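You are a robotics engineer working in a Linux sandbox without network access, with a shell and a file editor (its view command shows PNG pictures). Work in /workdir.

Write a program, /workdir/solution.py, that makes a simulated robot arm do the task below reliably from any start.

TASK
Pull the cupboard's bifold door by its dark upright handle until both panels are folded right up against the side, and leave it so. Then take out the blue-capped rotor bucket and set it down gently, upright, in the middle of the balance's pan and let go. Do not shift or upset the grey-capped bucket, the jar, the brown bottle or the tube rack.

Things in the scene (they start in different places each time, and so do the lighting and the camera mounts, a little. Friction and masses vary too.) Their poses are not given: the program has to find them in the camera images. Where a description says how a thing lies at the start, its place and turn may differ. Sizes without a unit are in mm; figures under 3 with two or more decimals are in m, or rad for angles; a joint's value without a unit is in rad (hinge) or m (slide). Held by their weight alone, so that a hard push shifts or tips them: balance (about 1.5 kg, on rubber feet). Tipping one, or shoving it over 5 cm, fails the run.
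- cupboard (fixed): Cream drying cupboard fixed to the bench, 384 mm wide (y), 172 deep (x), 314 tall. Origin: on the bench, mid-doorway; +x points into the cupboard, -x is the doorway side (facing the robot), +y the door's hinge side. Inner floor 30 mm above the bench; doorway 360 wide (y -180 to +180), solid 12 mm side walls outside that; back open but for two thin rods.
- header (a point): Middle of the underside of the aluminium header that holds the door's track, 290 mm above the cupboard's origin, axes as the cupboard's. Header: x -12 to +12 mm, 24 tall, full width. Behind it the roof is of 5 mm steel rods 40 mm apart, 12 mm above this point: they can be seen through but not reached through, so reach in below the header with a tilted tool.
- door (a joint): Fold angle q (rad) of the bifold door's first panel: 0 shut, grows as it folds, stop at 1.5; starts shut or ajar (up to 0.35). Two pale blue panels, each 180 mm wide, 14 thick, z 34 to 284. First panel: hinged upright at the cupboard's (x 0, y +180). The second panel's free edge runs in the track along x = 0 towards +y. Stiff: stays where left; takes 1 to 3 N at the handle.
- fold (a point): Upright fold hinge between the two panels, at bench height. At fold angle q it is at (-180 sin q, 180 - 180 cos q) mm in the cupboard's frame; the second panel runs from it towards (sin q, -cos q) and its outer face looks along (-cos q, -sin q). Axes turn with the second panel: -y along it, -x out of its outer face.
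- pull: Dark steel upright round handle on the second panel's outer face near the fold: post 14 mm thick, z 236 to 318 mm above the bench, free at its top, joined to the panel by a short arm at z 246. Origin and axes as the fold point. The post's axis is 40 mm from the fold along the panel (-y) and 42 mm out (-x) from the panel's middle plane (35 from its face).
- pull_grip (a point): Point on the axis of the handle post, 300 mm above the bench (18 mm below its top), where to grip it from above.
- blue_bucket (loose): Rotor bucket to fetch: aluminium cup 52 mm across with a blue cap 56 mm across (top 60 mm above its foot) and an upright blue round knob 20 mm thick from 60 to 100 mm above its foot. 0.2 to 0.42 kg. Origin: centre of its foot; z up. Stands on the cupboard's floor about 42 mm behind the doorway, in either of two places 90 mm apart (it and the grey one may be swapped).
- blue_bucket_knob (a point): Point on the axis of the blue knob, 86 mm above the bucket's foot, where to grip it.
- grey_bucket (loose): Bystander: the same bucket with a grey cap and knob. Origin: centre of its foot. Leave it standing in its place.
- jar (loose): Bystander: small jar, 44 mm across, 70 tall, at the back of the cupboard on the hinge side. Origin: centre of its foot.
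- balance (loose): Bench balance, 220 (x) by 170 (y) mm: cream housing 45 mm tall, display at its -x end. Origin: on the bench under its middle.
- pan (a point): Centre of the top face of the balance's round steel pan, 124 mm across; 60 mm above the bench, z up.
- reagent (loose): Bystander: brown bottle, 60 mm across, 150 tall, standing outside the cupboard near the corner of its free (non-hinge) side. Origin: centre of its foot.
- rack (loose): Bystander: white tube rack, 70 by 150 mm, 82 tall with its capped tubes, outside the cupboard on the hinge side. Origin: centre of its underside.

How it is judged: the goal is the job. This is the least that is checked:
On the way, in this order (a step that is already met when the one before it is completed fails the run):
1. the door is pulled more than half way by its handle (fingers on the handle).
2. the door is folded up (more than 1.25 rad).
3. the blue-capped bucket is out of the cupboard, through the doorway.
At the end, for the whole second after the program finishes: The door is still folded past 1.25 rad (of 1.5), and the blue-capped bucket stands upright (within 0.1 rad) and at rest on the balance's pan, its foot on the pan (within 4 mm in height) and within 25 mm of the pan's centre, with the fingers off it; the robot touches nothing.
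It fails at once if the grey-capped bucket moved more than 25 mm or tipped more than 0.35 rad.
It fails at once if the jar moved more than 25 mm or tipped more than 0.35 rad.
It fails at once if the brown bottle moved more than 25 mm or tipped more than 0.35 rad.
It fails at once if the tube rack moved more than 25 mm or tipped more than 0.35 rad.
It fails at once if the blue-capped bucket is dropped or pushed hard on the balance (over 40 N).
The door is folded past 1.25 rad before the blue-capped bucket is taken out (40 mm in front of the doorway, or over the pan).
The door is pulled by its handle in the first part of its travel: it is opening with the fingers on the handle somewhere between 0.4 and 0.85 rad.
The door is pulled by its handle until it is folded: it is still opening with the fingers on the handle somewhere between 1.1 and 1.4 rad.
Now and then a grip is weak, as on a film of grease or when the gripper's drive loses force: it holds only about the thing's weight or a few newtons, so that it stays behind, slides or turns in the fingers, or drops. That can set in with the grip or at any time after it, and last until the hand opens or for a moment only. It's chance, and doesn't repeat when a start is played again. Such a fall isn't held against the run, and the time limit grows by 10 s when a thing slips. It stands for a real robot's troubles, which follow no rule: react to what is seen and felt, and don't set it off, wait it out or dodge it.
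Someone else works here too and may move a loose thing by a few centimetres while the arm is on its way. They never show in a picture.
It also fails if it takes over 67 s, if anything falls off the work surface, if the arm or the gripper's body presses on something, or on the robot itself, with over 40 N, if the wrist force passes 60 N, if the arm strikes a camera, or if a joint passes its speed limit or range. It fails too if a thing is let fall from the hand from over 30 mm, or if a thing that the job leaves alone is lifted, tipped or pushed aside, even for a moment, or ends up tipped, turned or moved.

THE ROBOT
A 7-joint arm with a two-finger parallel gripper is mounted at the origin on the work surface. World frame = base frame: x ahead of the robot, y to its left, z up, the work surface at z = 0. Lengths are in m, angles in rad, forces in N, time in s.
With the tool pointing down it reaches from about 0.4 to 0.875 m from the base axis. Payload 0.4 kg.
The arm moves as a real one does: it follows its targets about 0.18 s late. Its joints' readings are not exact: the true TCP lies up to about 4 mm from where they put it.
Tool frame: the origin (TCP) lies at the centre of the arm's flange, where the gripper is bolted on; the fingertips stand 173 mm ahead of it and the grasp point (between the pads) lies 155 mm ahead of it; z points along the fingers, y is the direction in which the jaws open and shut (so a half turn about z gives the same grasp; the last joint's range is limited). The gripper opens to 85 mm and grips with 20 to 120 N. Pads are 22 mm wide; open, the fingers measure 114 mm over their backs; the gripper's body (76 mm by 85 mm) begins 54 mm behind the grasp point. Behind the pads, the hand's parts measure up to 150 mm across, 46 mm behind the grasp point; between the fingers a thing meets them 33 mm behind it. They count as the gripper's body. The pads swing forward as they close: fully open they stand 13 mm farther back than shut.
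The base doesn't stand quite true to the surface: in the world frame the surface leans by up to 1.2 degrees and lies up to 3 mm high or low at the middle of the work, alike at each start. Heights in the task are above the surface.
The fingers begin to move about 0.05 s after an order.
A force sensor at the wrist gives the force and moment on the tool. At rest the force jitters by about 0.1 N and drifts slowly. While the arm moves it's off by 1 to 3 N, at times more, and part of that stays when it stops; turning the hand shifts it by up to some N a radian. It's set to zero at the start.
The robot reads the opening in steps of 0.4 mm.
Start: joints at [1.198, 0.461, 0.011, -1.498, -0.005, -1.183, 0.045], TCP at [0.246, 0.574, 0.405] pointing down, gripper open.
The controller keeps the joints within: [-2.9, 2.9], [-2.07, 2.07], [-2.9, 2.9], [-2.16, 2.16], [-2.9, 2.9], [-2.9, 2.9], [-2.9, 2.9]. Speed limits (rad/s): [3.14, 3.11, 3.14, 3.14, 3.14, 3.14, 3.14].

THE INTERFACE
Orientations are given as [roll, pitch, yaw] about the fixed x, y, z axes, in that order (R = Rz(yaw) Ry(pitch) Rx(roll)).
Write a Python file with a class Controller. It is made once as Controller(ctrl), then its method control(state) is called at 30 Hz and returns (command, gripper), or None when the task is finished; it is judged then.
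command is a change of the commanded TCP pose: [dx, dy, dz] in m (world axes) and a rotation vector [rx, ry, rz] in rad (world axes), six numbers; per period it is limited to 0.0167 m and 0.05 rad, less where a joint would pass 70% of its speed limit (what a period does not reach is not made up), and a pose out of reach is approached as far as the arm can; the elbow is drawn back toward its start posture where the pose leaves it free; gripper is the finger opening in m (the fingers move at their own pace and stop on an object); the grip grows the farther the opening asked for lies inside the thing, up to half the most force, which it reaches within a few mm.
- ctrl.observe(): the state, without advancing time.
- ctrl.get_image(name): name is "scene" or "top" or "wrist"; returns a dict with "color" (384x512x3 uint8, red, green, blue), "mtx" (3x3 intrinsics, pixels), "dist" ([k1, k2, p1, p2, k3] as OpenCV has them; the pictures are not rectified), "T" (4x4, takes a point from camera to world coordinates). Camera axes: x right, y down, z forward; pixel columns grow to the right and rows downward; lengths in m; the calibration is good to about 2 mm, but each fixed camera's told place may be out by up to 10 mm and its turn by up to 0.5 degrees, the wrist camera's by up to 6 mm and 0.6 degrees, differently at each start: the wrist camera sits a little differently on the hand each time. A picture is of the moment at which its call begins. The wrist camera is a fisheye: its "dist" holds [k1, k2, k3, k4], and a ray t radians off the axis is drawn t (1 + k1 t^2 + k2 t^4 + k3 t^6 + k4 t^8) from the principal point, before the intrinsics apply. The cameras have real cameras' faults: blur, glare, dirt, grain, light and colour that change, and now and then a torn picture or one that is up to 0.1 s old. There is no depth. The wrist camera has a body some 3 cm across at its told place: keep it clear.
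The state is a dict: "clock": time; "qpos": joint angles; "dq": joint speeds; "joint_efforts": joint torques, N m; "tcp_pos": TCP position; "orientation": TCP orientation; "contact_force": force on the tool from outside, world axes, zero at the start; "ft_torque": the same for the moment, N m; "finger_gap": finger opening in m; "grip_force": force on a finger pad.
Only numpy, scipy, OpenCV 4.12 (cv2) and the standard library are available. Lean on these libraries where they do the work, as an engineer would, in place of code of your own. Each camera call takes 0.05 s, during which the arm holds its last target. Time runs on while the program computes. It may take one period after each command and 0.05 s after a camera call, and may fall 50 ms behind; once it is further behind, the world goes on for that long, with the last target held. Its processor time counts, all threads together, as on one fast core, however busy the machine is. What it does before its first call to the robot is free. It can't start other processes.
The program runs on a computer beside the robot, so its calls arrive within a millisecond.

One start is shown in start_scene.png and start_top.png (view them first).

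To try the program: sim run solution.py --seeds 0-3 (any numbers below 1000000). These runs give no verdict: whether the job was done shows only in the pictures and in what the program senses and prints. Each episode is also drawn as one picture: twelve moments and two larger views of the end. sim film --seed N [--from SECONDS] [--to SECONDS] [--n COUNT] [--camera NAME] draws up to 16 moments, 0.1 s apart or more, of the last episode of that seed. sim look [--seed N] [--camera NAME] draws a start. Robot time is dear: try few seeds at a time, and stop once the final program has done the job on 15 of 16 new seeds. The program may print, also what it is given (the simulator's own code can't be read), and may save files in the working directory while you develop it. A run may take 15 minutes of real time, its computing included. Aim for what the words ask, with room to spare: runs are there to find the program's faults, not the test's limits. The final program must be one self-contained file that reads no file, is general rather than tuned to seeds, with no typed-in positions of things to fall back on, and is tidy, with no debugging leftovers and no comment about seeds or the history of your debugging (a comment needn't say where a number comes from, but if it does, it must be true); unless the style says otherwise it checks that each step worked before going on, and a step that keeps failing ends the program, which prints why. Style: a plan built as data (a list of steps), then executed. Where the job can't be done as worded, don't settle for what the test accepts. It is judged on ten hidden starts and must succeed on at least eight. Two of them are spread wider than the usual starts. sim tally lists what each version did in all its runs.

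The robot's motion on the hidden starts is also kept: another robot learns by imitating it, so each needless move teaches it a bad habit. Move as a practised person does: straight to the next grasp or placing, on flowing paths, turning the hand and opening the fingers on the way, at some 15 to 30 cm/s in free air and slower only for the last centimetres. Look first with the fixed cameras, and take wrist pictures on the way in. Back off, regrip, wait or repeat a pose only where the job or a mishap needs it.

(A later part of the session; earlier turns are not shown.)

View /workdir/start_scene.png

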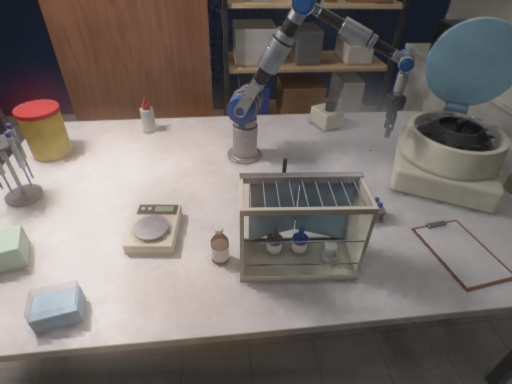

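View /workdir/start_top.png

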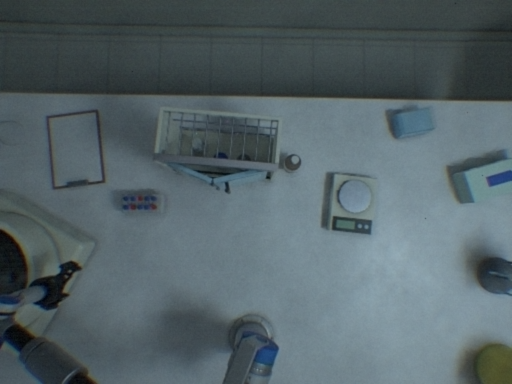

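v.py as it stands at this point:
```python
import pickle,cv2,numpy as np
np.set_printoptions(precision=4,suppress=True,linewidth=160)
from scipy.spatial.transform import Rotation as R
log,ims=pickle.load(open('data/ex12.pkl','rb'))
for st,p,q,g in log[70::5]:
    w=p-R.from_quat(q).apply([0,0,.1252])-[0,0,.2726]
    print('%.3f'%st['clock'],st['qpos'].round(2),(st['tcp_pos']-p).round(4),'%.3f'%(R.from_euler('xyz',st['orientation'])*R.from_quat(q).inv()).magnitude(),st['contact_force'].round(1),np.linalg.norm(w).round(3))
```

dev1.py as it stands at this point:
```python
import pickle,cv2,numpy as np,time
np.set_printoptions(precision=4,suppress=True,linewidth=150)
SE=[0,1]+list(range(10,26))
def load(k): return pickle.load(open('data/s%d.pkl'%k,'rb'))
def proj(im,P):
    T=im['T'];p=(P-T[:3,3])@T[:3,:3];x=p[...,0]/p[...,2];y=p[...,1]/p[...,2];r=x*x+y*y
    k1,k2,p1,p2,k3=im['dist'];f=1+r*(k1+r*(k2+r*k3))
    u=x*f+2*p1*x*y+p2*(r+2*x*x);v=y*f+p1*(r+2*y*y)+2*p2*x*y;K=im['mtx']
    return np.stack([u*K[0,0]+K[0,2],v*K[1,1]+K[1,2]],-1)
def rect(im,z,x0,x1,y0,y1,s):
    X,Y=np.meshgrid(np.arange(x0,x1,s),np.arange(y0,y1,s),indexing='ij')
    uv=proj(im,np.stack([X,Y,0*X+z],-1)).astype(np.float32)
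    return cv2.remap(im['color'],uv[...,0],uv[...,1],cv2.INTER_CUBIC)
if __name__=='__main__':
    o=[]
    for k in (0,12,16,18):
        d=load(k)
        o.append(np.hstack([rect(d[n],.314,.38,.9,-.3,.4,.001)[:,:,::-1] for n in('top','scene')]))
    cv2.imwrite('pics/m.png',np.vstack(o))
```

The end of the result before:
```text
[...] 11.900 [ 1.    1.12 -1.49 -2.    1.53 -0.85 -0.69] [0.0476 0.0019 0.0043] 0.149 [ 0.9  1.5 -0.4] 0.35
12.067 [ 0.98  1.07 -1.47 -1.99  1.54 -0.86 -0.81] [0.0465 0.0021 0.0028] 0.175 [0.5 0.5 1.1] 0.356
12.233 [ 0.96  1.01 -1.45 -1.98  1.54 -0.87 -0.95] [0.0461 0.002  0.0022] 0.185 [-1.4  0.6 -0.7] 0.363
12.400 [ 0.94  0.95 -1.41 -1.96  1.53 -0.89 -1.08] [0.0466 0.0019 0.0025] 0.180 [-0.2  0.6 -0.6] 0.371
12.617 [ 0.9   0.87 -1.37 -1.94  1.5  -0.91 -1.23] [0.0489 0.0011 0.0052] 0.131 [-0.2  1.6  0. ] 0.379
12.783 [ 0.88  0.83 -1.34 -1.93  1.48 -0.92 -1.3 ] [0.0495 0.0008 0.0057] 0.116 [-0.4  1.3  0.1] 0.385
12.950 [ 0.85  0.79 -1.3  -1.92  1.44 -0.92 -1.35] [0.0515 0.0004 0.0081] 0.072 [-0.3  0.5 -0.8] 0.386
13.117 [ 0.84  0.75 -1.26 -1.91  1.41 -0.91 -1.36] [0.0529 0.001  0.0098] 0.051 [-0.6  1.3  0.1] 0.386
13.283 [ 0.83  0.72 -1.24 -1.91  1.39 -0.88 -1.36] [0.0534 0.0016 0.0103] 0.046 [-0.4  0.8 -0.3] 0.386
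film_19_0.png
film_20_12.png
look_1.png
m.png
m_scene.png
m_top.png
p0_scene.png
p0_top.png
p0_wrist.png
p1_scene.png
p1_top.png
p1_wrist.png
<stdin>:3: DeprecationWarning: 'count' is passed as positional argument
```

```bash
cd /workdir; cat > kin.py <<'E'
import numpy as np,cv2
from scipy.spatial.transform import Rotation as R
LIM=np.array([2.9,2.07,2.9,2.16,2.9,2.9,2.9]);Q0=np.array([1.198,0.461,0.011,-1.498,-0.005,-1.183,0.045])
OFF={0:np.array([0,.0761,.2726]),2:np.array([0,-.0598,.4756]),4:np.array([0,-.0415,.4453]),6:np.array([0,0,.1252])}
SG=(1,1,1,-1,1,-1,1);FL=np.diag([-1.,-1,1])
def fk(q,full=False):
    Rm=np.eye(3);p=np.zeros(3);O=[];A=[];Rs=[]
    for i in range(7):
        c,s=np.cos(SG[i]*q[i]),np.sin(SG[i]*q[i])
        if i==4: pass
        O.append(p);A.append(SG[i]*Rm[:,2 if i%2==0 else 1])
        Rm=Rm@(np.array([[c,-s,0],[s,c,0],[0,0,1]]) if i%2==0 else np.array([[c,0,s],[0,1,0],[-s,0,c]]));Rs.append(Rm)
        if i in OFF: p=p+Rm@OFF[i]
    A=np.array(A);O=np.array(O)
    J=np.vstack([np.cross(A,p-O).T,A.T])
    if full: return p,Rm@FL,O,Rs
    return p,Rm@FL,J
def step(q,c,W=np.array([0,0,.02,0,0,0,0]),lam=.02,wr=1.,it=3):
    p,Rm,J=fk(q);pt=p+c[:3];Rt=cv2.Rodrigues(c[3:].copy())[0]@Rm;q1=q.copy()
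    S=np.array([1,1,1,wr,wr,wr])
    for k in range(it):
        p,Rm,J=fk(q1);e=np.r_[pt-p,cv2.Rodrigues(Rt@Rm.T)[0].ravel()]*S;J=J*S[:,None]
        free=np.ones(7,bool);fix=np.zeros(7)
        for _ in range(3):
            Jf=J*free;P=Jf.T@np.linalg.inv(Jf@Jf.T+lam**2*np.eye(6));d=P@(e-J@fix)+fix
            if k==0: d=d+(np.diag(free*1.)-P@Jf)@(W*(Q0-q1))
            over=(np.abs(q1+d)>LIM+1e-9)&free
            if not over.any():break
            fix[over]=(np.clip(q1+d,-LIM,LIM)-q1)[over];free&=~over
        q1=np.clip(q1+d,-LIM,LIM)
    d=q1-q;m=np.abs(d).max()/(.7*3.14/30)
    return q+d/max(1,m)
E
cat > fitik.py <<'E'
from kin import *
import pickle
from scipy.signal import lfilter
np.set_printoptions(precision=3,suppress=True,linewidth=160)
L=[pickle.load(open('data/ex%d.pkl'%k,'rb'))[0] for k in(0,12)]
def sim(log,**kw):
    q=log[0][0]['qpos'].copy();p=log[0][0]['tcp_pos'];r=R.from_euler('xyz',log[0][0]['orientation']);Q=[]
    for st,pn,qn,g in log:
        rn=R.from_quat(qn);q=step(q,np.r_[pn-p,(rn*r.inv()).as_rotvec()],**kw);p,r=pn,rn;Q.append(q)
    Q=np.array(Q);t=np.array([l[0]['clock'] for l in log]);M=np.array([l[0]['qpos'] for l in log])
    Qs=np.stack([np.interp(t-.2,t,Q[:,j]) for j in range(7)],1)
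    return Qs,M,t
if __name__=='__main__':
  for W in ([0,0,.02,0,0,0,0],[0,0,.03,0,0,0,0],[0,0,.02,0,.02,0,0],[0,.02,.02,.02,.02,.02,.02],[0,.02,.02,.02,0,0,0]):
    for lam,wr in ((.005,1),(.02,1),(.02,.3),(.05,1)):
        print(W,lam,wr,[np.sqrt(((lambda a:a[0]-a[1])(sim(l,W=np.array(W),lam=lam,wr=wr))**2).mean()).round(3) for l in L])
E
python3 fitik.py
```

```text
[0, 0, 0.02, 0, 0, 0, 0] 0.005 1 [np.float64(0.038), np.float64(0.147)]
[0, 0, 0.02, 0, 0, 0, 0] 0.02 1 [np.float64(0.038), np.float64(0.162)]
[0, 0, 0.02, 0, 0, 0, 0] 0.02 0.3 [np.float64(0.038), np.float64(0.161)]
[0, 0, 0.02, 0, 0, 0, 0] 0.05 1 [np.float64(0.038), np.float64(0.275)]
[0, 0, 0.03, 0, 0, 0, 0] 0.005 1 [np.float64(0.057), np.float64(0.201)]
[0, 0, 0.03, 0, 0, 0, 0] 0.02 1 [np.float64(0.057), np.float64(0.217)]
[0, 0, 0.03, 0, 0, 0, 0] 0.02 0.3 [np.float64(0.057), np.float64(0.218)]
[0, 0, 0.03, 0, 0, 0, 0] 0.05 1 [np.float64(0.058), np.float64(0.316)]
[0, 0, 0.02, 0, 0.02, 0, 0] 0.005 1 [np.float64(0.042), np.float64(0.273)]
[0, 0, 0.02, 0, 0.02, 0, 0] 0.02 1 [np.float64(0.042), np.float64(0.291)]
[0, 0, 0.02, 0, 0.02, 0, 0] 0.02 0.3 [np.float64(0.042), np.float64(0.293)]
[0, 0, 0.02, 0, 0.02, 0, 0] 0.05 1 [np.float64(0.042), np.float64(0.395)]
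[0, 0.02, 0.02, 0.02, 0.02, 0.02, 0.02] 0.005 1 [np.float64(0.029), np.float64(0.271)]
[0, 0.02, 0.02, 0.02, 0.02, 0.02, 0.02] 0.02 1 [np.float64(0.029), np.float64(0.287)]
[0, 0.02, 0.02, 0.02, 0.02, 0.02, 0.02] 0.02 0.3 [np.float64(0.029), np.float64(0.295)]
[0, 0.02, 0.02, 0.02, 0.02, 0.02, 0.02] 0.05 1 [np.float64(0.03), np.float64(0.401)]
[0, 0.02, 0.02, 0.02, 0, 0, 0] 0.005 1 [np.float64(0.014), np.float64(0.177)]
[0, 0.02, 0.02, 0.02, 0, 0, 0] 0.02 1 [np.float64(0.014), np.float64(0.19)]
[0, 0.02, 0.02, 0.02, 0, 0, 0] 0.02 0.3 [np.float64(0.015), np.float64(0.192)]
[0, 0.02, 0.02, 0.02, 0, 0, 0] 0.05 1 [np.float64(0.015), np.float64(0.279)]
```

```bash
cd /workdir; cat > v.py <<'E'
from fitik import *
from scipy.optimize import least_squares
def f(x):
    return np.concatenate([(lambda a:(a[0]-a[1])[::3].ravel())(sim(l,W=x[:7]*.01,lam=abs(x[7])*.01)) for l in (L[0],L[1][:200])])
r=least_squares(f,[0,2,2,2,0,0,0,.5],diff_step=None,x_scale=1,max_nfev=12,loss='soft_l1',f_scale=.02);print(r.x,np.sqrt((r.fun**2).mean()))
Qs,M,t=sim(L[1],W=r.x[:7]*.01,lam=abs(r.x[7])*.01)
for i in range(100,len(t),10): print(t[i].round(2),Qs[i],M[i])
E
time python3 v.py
```

```text
[ 0.017 -0.769  1.882  6.508  3.057  9.426 -0.665  1.226] 0.0077529189067343665
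3.63 [ 0.598  0.116 -0.314 -1.737  0.024 -1.252  0.28 ] [ 0.597  0.116 -0.313 -1.737  0.023 -1.249  0.282]
3.97 [ 0.583  0.095 -0.324 -1.875 -0.023 -0.992  0.274] [ 0.579  0.095 -0.313 -1.872 -0.023 -0.998  0.278]
4.3 [ 0.565  0.102 -0.352 -2.037 -0.075 -0.644  0.273] [ 0.564  0.094 -0.343 -2.031 -0.075 -0.656  0.277]
4.68 [ 0.548  0.148 -0.389 -2.16  -0.107 -0.321  0.27 ] [ 0.61   0.155 -0.454 -2.141 -0.048 -0.331  0.22 ]
5.02 [ 0.69   0.232 -0.572 -2.16   0.155 -0.193  0.026] [ 0.696  0.224 -0.577 -2.155  0.155 -0.206  0.027]
5.35 [ 0.698  0.234 -0.581 -2.158  0.17  -0.195  0.012] [ 0.704  0.233 -0.588 -2.155  0.177 -0.197  0.006]
5.78 [ 0.689  0.247 -0.575 -2.16   0.215 -0.182 -0.03 ] [ 0.706  0.251 -0.59  -2.156  0.247 -0.183 -0.06 ]
6.12 [ 0.629  0.321 -0.542 -2.16   0.604 -0.129 -0.416] [ 0.644  0.319 -0.557 -2.157  0.613 -0.134 -0.427]
6.5 [ 0.497  0.373 -0.455 -2.16   1.151 -0.102 -1.   ] [ 0.518  0.374 -0.475 -2.158  1.145 -0.107 -0.99 ]
6.83 [ 0.477  0.385 -0.449 -2.159  1.289 -0.107 -1.148] [ 0.488  0.386 -0.461 -2.158  1.293 -0.108 -1.15 ]
7.27 [ 0.487  0.388 -0.462 -2.158  1.304 -0.113 -1.161] [ 0.484  0.386 -0.457 -2.158  1.303 -0.111 -1.161]
7.6 [ 0.631  0.427 -0.636 -2.16   1.462 -0.183 -1.286] [ 0.64   0.433 -0.65  -2.158  1.473 -0.197 -1.288]
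7.93 [ 1.047  0.861 -1.242 -2.16   1.773 -0.673 -1.326] [ 1.018  0.856 -1.219 -2.158  1.763 -0.679 -1.316]
8.32 [ 1.109  1.021 -1.393 -2.16   1.792 -0.857 -1.251] [ 1.102  1.036 -1.392 -2.158  1.776 -0.868 -1.235]
8.65 [ 1.128  0.996 -1.401 -2.16   1.758 -0.839 -1.227] [ 1.126  1.012 -1.409 -2.158  1.732 -0.864 -1.201]
8.98 [ 1.131  0.986 -1.399 -2.16   1.749 -0.83  -1.222] [ 1.131  1.005 -1.41  -2.158  1.72  -0.858 -1.193]
9.42 [ 1.131  0.98  -1.396 -2.16   1.746 -0.823 -1.221] [ 1.131  1.005 -1.41  -2.158  1.719 -0.857 -1.191]
9.75 [ 1.12   0.992 -1.404 -2.143  1.721 -0.808 -1.146] [ 1.124  1.006 -1.416 -2.149  1.693 -0.84  -1.116]
10.08 [ 1.092  1.03  -1.427 -2.102  1.658 -0.786 -0.961] [ 1.094  1.044 -1.44  -2.108  1.638 -0.828 -0.942]
10.47 [ 1.05   1.082 -1.454 -2.045  1.563 -0.774 -0.717] [ 1.05   1.105 -1.475 -2.053  1.564 -0.829 -0.719]
10.8 [ 1.027  1.1   -1.461 -2.015  1.506 -0.767 -0.59 ] [ 1.024  1.139 -1.494 -2.022  1.524 -0.841 -0.599]
11.13 [ 1.024  1.083 -1.448 -2.009  1.477 -0.744 -0.558] [ 1.014  1.153 -1.499 -2.01   1.514 -0.846 -0.57 ]
11.57 [ 1.025  1.058 -1.431 -2.01   1.457 -0.719 -0.552] [ 1.013  1.155 -1.499 -2.009  1.514 -0.846 -0.571]
11.9 [ 1.01   0.991 -1.401 -2.004  1.462 -0.702 -0.672] [ 1.     1.116 -1.489 -2.002  1.527 -0.848 -0.693]
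12.23 [ 0.961  0.861 -1.337 -1.983  1.468 -0.71  -0.943] [ 0.962  1.008 -1.446 -1.98   1.54  -0.869 -0.949]
12.62 [ 0.873  0.718 -1.237 -1.944  1.417 -0.763 -1.225] [ 0.898  0.872 -1.368 -1.941  1.503 -0.911 -1.225]
12.95 [ 0.813  0.643 -1.162 -1.921  1.355 -0.788 -1.334] [ 0.854  0.785 -1.3   -1.916  1.443 -0.923 -1.346]
13.28 [ 0.783  0.594 -1.107 -1.919  1.305 -0.758 -1.335] [ 0.833  0.716 -1.237 -1.911  1.387 -0.882 -1.359]

real	0m36.109s
user	0m37.374s
sys	0m0.136s
```

```bash
cd /workdir; python3 - <<'E'
import pickle,cv2,numpy as np
_,a=pickle.load(open('data/ex0.pkl','rb'));_,b=pickle.load(open('data/ex12.pkl','rb'))
def g(im): return cv2.resize(((im['color'][:,:,::-1]/255.)**.75*255).astype(np.uint8),None,fx=2,fy=2,interpolation=cv2.INTER_CUBIC)
cv2.imwrite('pics/m.png',np.vstack([np.hstack([g(a[7][1]),g(a[10][1])]),np.hstack([g(b[4][1]),g(b[10][1])])]))
E
```

View /workdir/pics/m.png

View /workdir/pics/film_20_12.png

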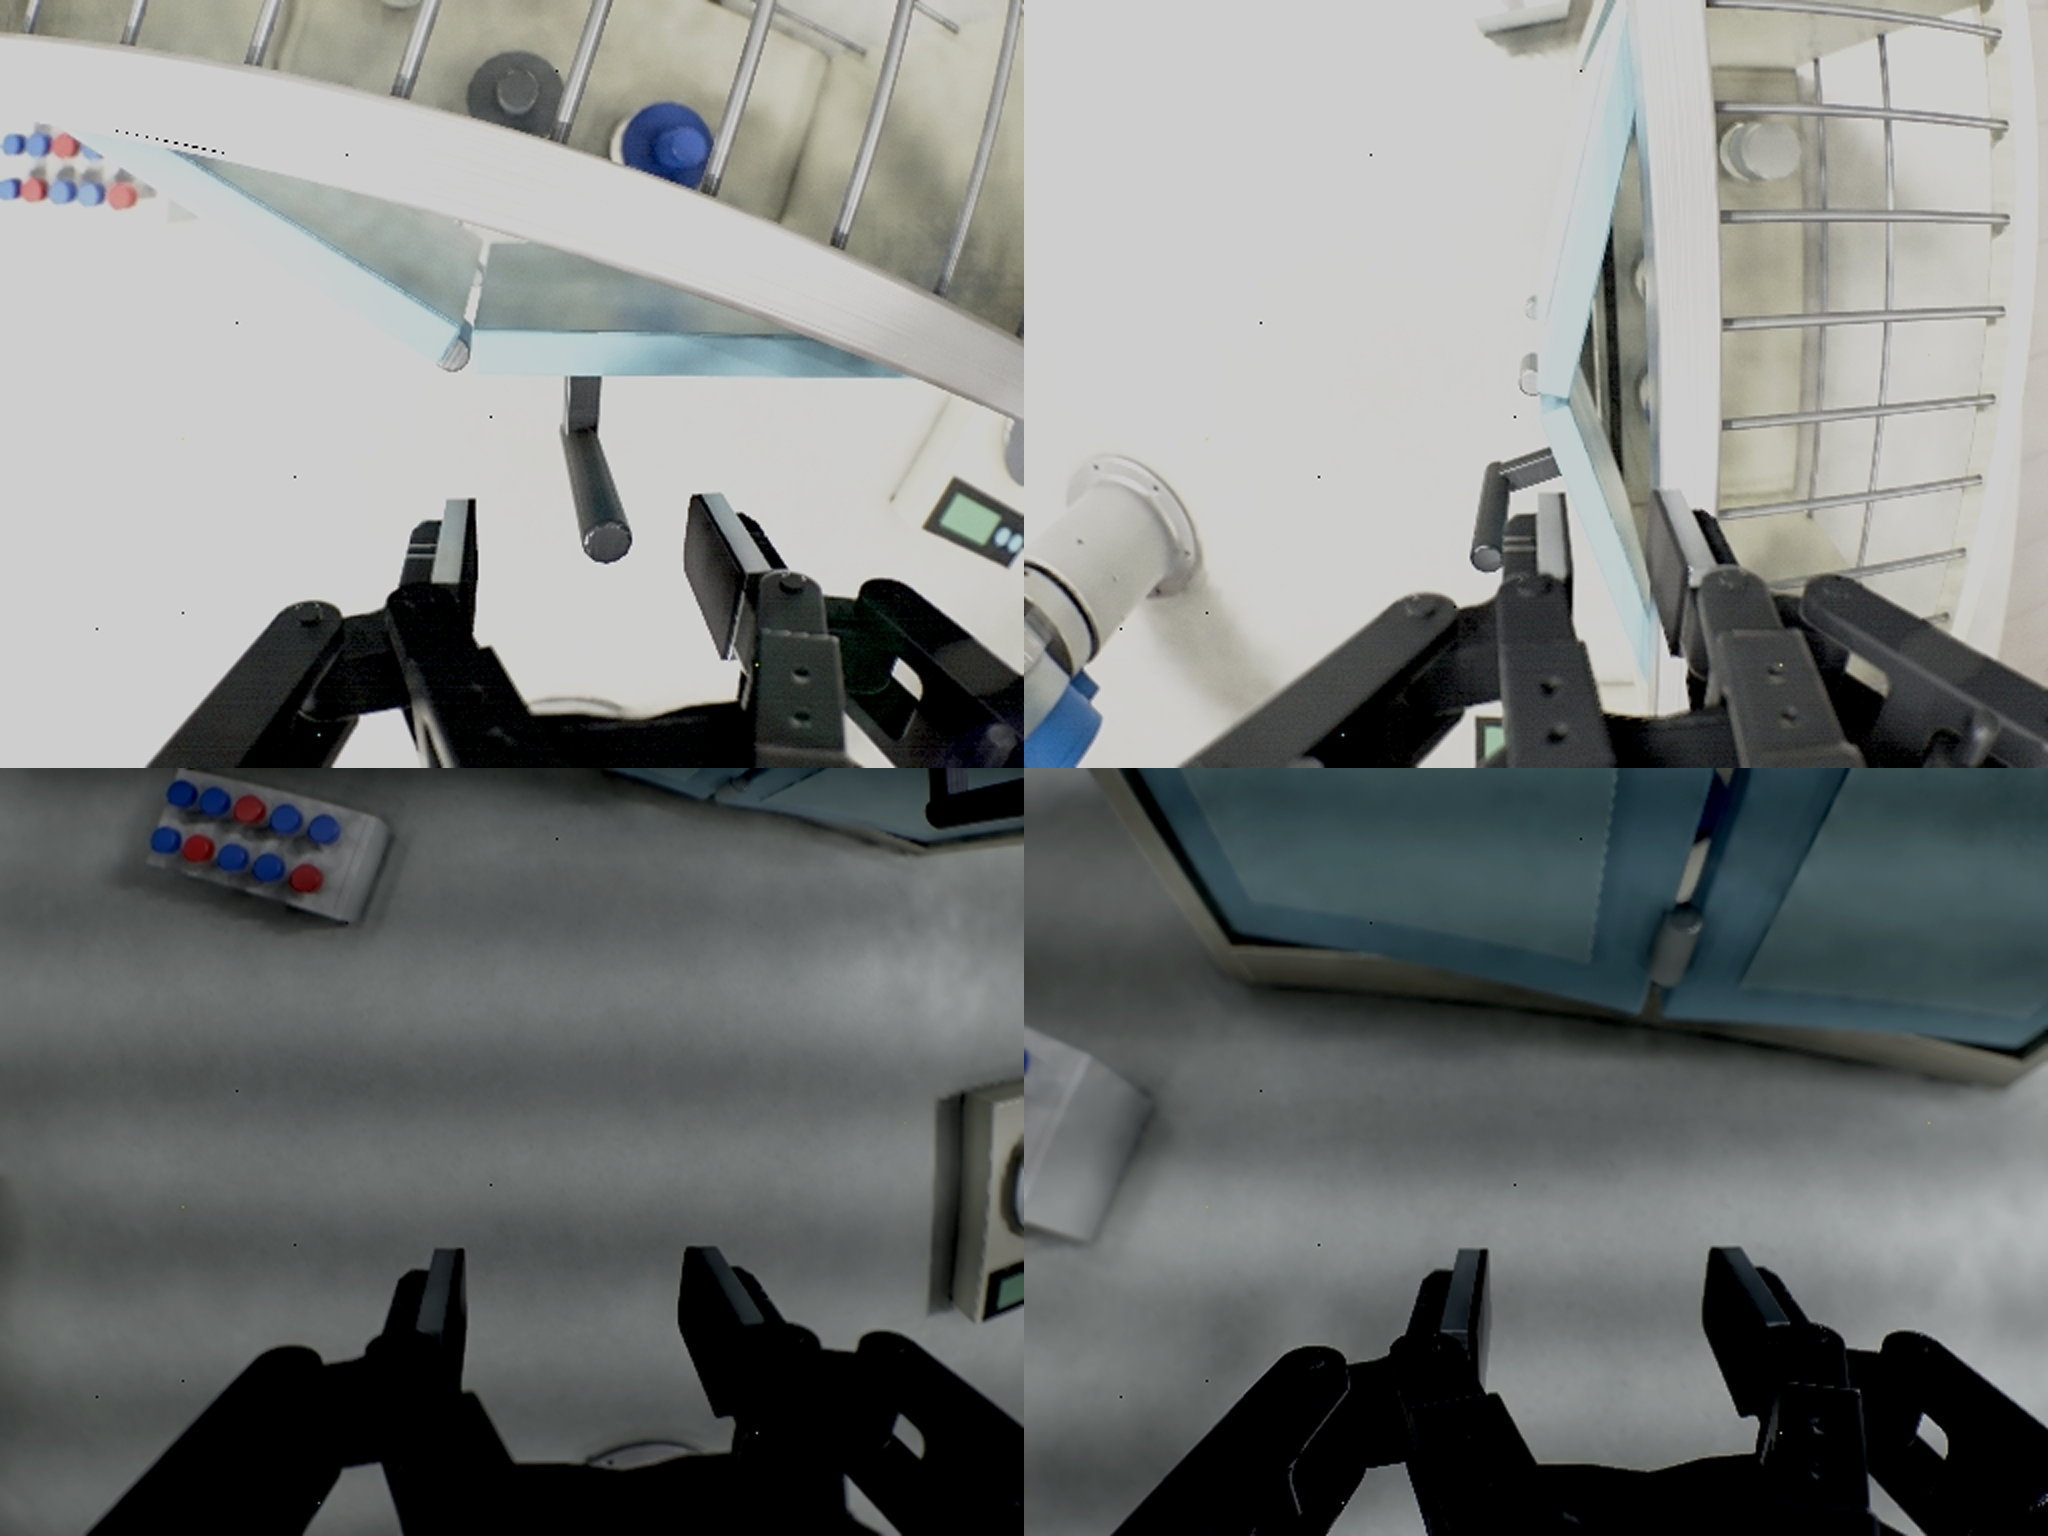

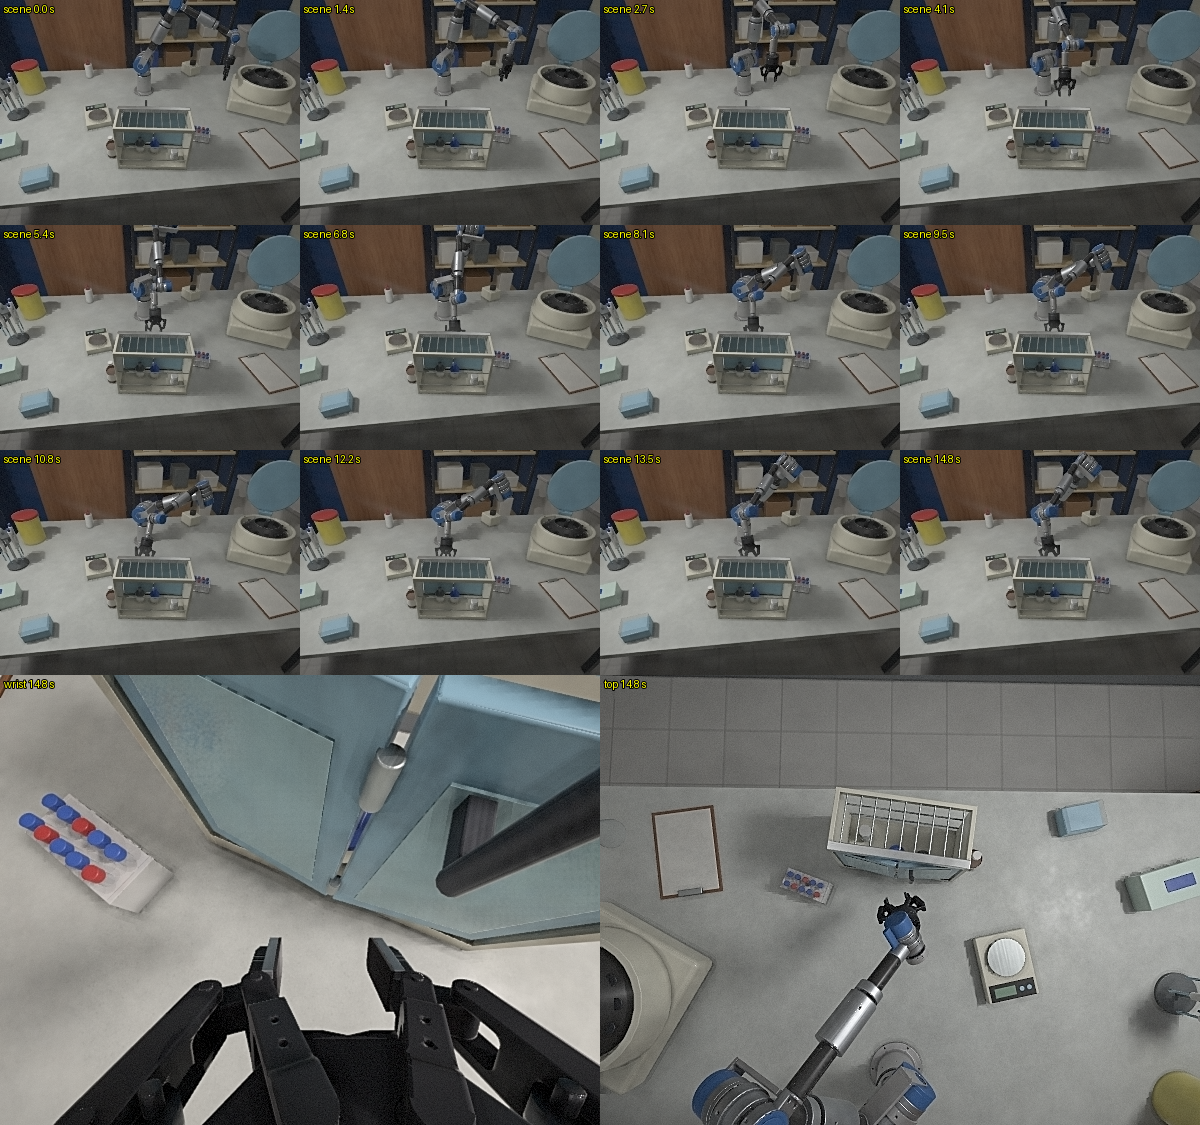

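```bash
cd /workdir; cat > vis.py <<'E'
import cv2
import numpy as np
from scipy.stats import qmc

cv2.setNumThreads(1)
UP = np.array([0.0, 0.0, 1.0])


def rot_z(a):
    c, s = np.cos(a), np.sin(a)
    return np.array([[c, -s, 0.0], [s, c, 0.0], [0.0, 0.0, 1.0]])


# ---------------------------------------------------------------- edge models
# An edge model is an (n, 2, 3) array: points on edges, each with its unit tangent.

def line(a, b, n):
    a, b = np.array(a, float), np.array(b, float)
    points = a + (np.arange(n)[:, None] + 0.5) / n * (b - a)
    return np.stack([points, np.tile((b - a) / np.linalg.norm(b - a), (n, 1))], 1)


def arc(centre, radius, a0, a1, n):
    a = a0 + (np.arange(n) + 0.5) / n * (a1 - a0)
    c, s = np.cos(a), np.sin(a)
    return np.stack([centre + radius * np.c_[c, s, 0 * a], np.c_[-s, c, 0 * a]], 1)


def outline(foot, radius, z0, z1, eye, counts):
    """Anticlockwise silhouette of an upright cylinder: far top rim, sides, near bottom rim."""
    top, side, bottom = counts
    d = eye - foot
    a = np.arctan2(d[1], d[0])
    half = np.arccos(radius / max(np.hypot(d[0], d[1]), 1.01 * radius))
    left, right = (foot + radius * rot_z(b)[:, 0] for b in (a - half, a + half))
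    return np.concatenate([arc(foot + z1 * UP, radius, a + half, a + 2 * np.pi - half, top),
                           line(left + z1 * UP, left + z0 * UP, side),
                           arc(foot + z0 * UP, radius, a - half, a + half, bottom),
                           line(right + z0 * UP, right + z1 * UP, side)])


def placed(edges, origin, yaw):
    out = edges @ rot_z(yaw).T
    out[:, 0] += origin
    return out


SPREAD = 2 * qmc.Halton(5, seed=0).random(1500) - 1


class Picture:
    def __init__(self, raw, shift=0.0):
        self.rgb = raw["color"].astype(np.float32)
        self.K, self.dist = np.asarray(raw["mtx"]), np.ravel(raw["dist"])
        self.R, self.eye = raw["T"][:3, :3], raw["T"][:3, 3] + shift
        self.cache = {}

    def project(self, points):
        p = (points - self.eye) @ self.R
        x, y, z = p[..., 0], p[..., 1], p[..., 2]
        if len(self.dist) == 4:
            r = np.hypot(x, y) + 1e-9
            t = np.arctan2(r, z)
            f = t * np.polyval([*self.dist[::-1], 1.0], t * t) / r
            u, v = x * f, y * f
        else:
            k1, k2, p1, p2, k3 = self.dist
            x, y = x / z, y / z
            r = x * x + y * y
            f = np.polyval([k3, k2, k1, 1.0], r)
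            u = x * f + 2 * p1 * x * y + p2 * (r + 2 * x * x)
            v = y * f + 2 * p2 * x * y + p1 * (r + 2 * y * y)
        return np.stack([u * self.K[0, 0] + self.K[0, 2], v * self.K[1, 1] + self.K[1, 2]], -1)

    def channel(self, kind):
        """The picture freed of exposure and tint: all colours ("any"), or one quality."""
        if kind not in self.cache:
            if kind == "any":
                white = np.percentile(self.rgb[::8, ::8].reshape(-1, 3), 75, axis=0) + 5
                out = cv2.GaussianBlur(cv2.multiply(self.rgb, (*(1 / white), 0)), (0, 0), 0.7)
            else:
                r, g, b = cv2.split(self.channel("any"))
                total = r + g + b
                out = {"dark": lambda: -total / 3,
                       "blue": lambda: 1.5 * (b - cv2.max(r, g)) / (total + 0.3),
                       "brown": lambda: 4 * (r - cv2.max(g, b)) / (total + 0.3)}[kind]()
            self.cache[kind] = out
        return self.cache[kind]

    def field(self, kind):
        if (kind, "field") not in self.cache:
            self.cache[kind, "field"] = edge_field(self.channel(kind))
        return self.cache[kind, "field"]


def edge_field(img):
    """Saturated edge directions: outward normals for one channel, doubled angles for three."""
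    gx, gy = cv2.Sobel(img, -1, 1, 0, scale=1 / 8), cv2.Sobel(img, -1, 0, 1, scale=1 / 8)
    if img.ndim == 2:
        norm = -np.sqrt(gx * gx + gy * gy + 0.04 ** 2)
        return cv2.merge([gx / norm, gy / norm])
    xx, yy, xy = (cv2.transform(a, np.ones((1, 3))) for a in (gx * gx, gy * gy, gx * gy))
    norm = xx + yy + 3 * 0.015 ** 2
    return cv2.merge([(xx - yy) / norm, 2 * xy / norm])


def lookup(img, uv, border=cv2.BORDER_CONSTANT):
    return cv2.remap(img, np.asarray(uv, np.float32), None, cv2.INTER_LINEAR, borderMode=border)


def linearise(pic, model, x):
    """Pixels of the model's points, their outward normals, and d(pixel)/d(parameters)."""
    edges = model(x, pic.eye)
    moved = [model(x + d, pic.eye)[:, 0] for d in 1e-4 * np.eye(len(x))]
    uv = pic.project(np.array([edges[:, 0], edges[:, 0] + 1e-4 * edges[:, 1], *moved]))
    t = uv[1] - uv[0]
    normal = np.c_[-t[:, 1], t[:, 0]] / (np.linalg.norm(t, axis=1, keepdims=True) + 1e-12)
    return uv[0], normal, (uv[2:] - uv[0]) / 1e-4


def fit(pic, model, kind, x0, reach, sd):
    """Fit model(x, eye) to the picture's edges, searching x0 +- reach under the prior sd.

    Returns the parameters and the share of the model's points that lie on an edge."""
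    x0, reach, sd = (np.array(a, float) for a in (x0, reach, sd))
    x = x0.copy()
    for share, count in ((1.0, 1500), (0.3, 500), (0.1, 250)):
        uv, n, J = linearise(pic, model, x)
        trials = SPREAD[:count, :len(x)] * reach * share
        shifts = (trials @ J.reshape(len(x), -1)).reshape(count, -1, 2)
        blur = np.clip(4 * np.median(np.abs(shifts[:20])) / count ** 0.4, 0.5, 4.0)
        if kind == "any":
            n = np.c_[n[:, 0] ** 2 - n[:, 1] ** 2, 2 * n[:, 0] * n[:, 1]]
        seen = lookup(cv2.GaussianBlur(pic.field(kind), (0, 0), blur), uv + shifts)
        x = x + trials[np.argmax(seen.reshape(count, -1) @ n.ravel())]
    for span in (3.5, 2.5, 2.0, 2.0):
        uv, n, J = linearise(pic, model, x)
        s = np.arange(-span - 1, span + 1.1, 0.5)
        across = lookup(pic.channel(kind), uv[:, None] + s[:, None] * n[:, None], cv2.BORDER_REPLICATE)
        drop = across[:, :-2] - across[:, 2:]
        drop = np.sqrt((drop ** 2).mean(2)) if kind == "any" else drop
        k = np.argmax(drop[:, 1:-1], 1) + 1
        a, b, c = (drop[np.arange(len(k)), k + d] for d in (-1, 0, 1))
        inside = ((uv > 3) & (uv < np.array(pic.rgb.shape[1::-1]) - 4)).all(1)
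        found = inside & (b >= np.maximum(a, c)) & (b > 0.015)
        miss = s[k + 1] + 0.25 * np.clip((c - a) / (2 * b - a - c + 1e-9), -1, 1)
        A = np.einsum("kij,ij->ik", J, n)
        step = np.zeros(len(x))
        for _ in range(3):
            w = found * b ** 2 / (b ** 2 + 0.04 ** 2) / (1 + (miss - A @ step) ** 2) ** 2
            step = np.linalg.solve(A.T * w @ A + np.diag(sd ** -2.0), A.T @ (w * miss) + (x0 - x) / sd ** 2)
        x = x + step
    return x, np.mean(found & (np.abs(miss - A @ step) < 1.0))
E
cat > t1.py <<'E'
from vis import *
import pickle,time
from scipy.spatial.transform import Rotation as R
np.set_printoptions(precision=1,suppress=True,linewidth=170)
SE=[0,1]+list(range(10,26))
def load(k): return pickle.load(open('data/s%d.pkl'%k,'rb'))
def draw(pic,E,f=2,I=None,col=(0,0,255)):
    if I is None: I=cv2.resize((np.clip(pic.channel('any')[:,:,::-1]*.75,0,1)**.8*255).astype(np.uint8),None,fx=f,fy=f,interpolation=cv2.INTER_CUBIC)
    for u in pic.project(E[:,0]): cv2.circle(I,tuple(int(a) for a in np.clip(((u+.5)*f-.5)*8,-1e5,1e5)),8,col,-1,cv2.LINE_AA,3)
    return I
def pads(tip=.160,h=.0425,w=.011,th=.007):
    out=[]
    for s in(1,-1):
        c=[(w,s*(h+th),tip),(w,s*h,tip),(-w,s*h,tip),(-w,s*h,tip-.03)]
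        if s>0:c=c[::-1]
        out+=[line(a,b,12) for a,b in zip(c,c[1:])]
    e=np.concatenate(out);e[:,1]*=-1;return e
if __name__=='__main__':
  X=[];O=[]
  for k in SE:
    d=load(k);st=d['st'];Rt=R.from_euler('xyz',st['orientation']).as_matrix();pic=Picture(d['wrist']);P=pads()
    def model(x,eye):
        e=P@Rt.T;e[:,0]+=st['tcp_pos']-Rt@x;return e
    t=time.time();x,q=fit(pic,model,'dark',[0,0,0],[.009]*3,[.004]*3);print(k,x*1e3,'%.2f %.3f'%(q,time.time()-t));X.append(x)
    O.append(draw(pic,model(x,0),2)[450:720,280:880])
  print(np.mean(X,0)*1e3,np.std(X,0)*1e3)
  cv2.imwrite('pics/m.png',np.vstack([np.hstack(O[i*3:i*3+3]) for i in range(6)]))
E
python3 t1.py
```

View /workdir/pics/m.png

```text
Traceback (most recent call last):
  File "/workdir/t1.py", line 24, in <module>
    t=time.time();x,q=fit(pic,model,'dark',[0,0,0],[.009]*3,[.004]*3);print(k,x*1e3,'%.2f %.3f'%(q,time.time()-t));X.append(x)
                      ~~~^^^^^^^^^^^^^^^^^^^^^^^^^^^^^^^^^^^^^^^^^^^^
  File "/workdir/vis.py", line 134, in fit
    seen = lookup(cv2.GaussianBlur(pic.field(kind), (0, 0), blur), uv + shifts)
                                   ~~~~~~~~~^^^^^^
  File "/workdir/vis.py", line 92, in field
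    self.cache[kind, "field"] = edge_field(self.channel(kind))
                                           ~~~~~~~~~~~~^^^^^^
  File "/workdir/vis.py", line 82, in channel
    r, g, b = cv2.split(self.channel("any"))
                        ~~~~~~~~~~~~^^^^^^^
  File "/workdir/vis.py", line 80, in channel
    out = cv2.GaussianBlur(cv2.multiply(self.rgb, (*(1 / white), 0)), (0, 0), 0.7)
                           ~~~~~~~~~~~~^^^^^^^^^^^^^^^^^^^^^^^^^^^^^
cv2.error: OpenCV(4.12.0) :-1: error: (-5:Bad argument) in function 'multiply'
> Overload resolution failed:
>  - src2 is not a numerical tuple
>  - Expected Ptr<cv::UMat> for argument 'src2'
```

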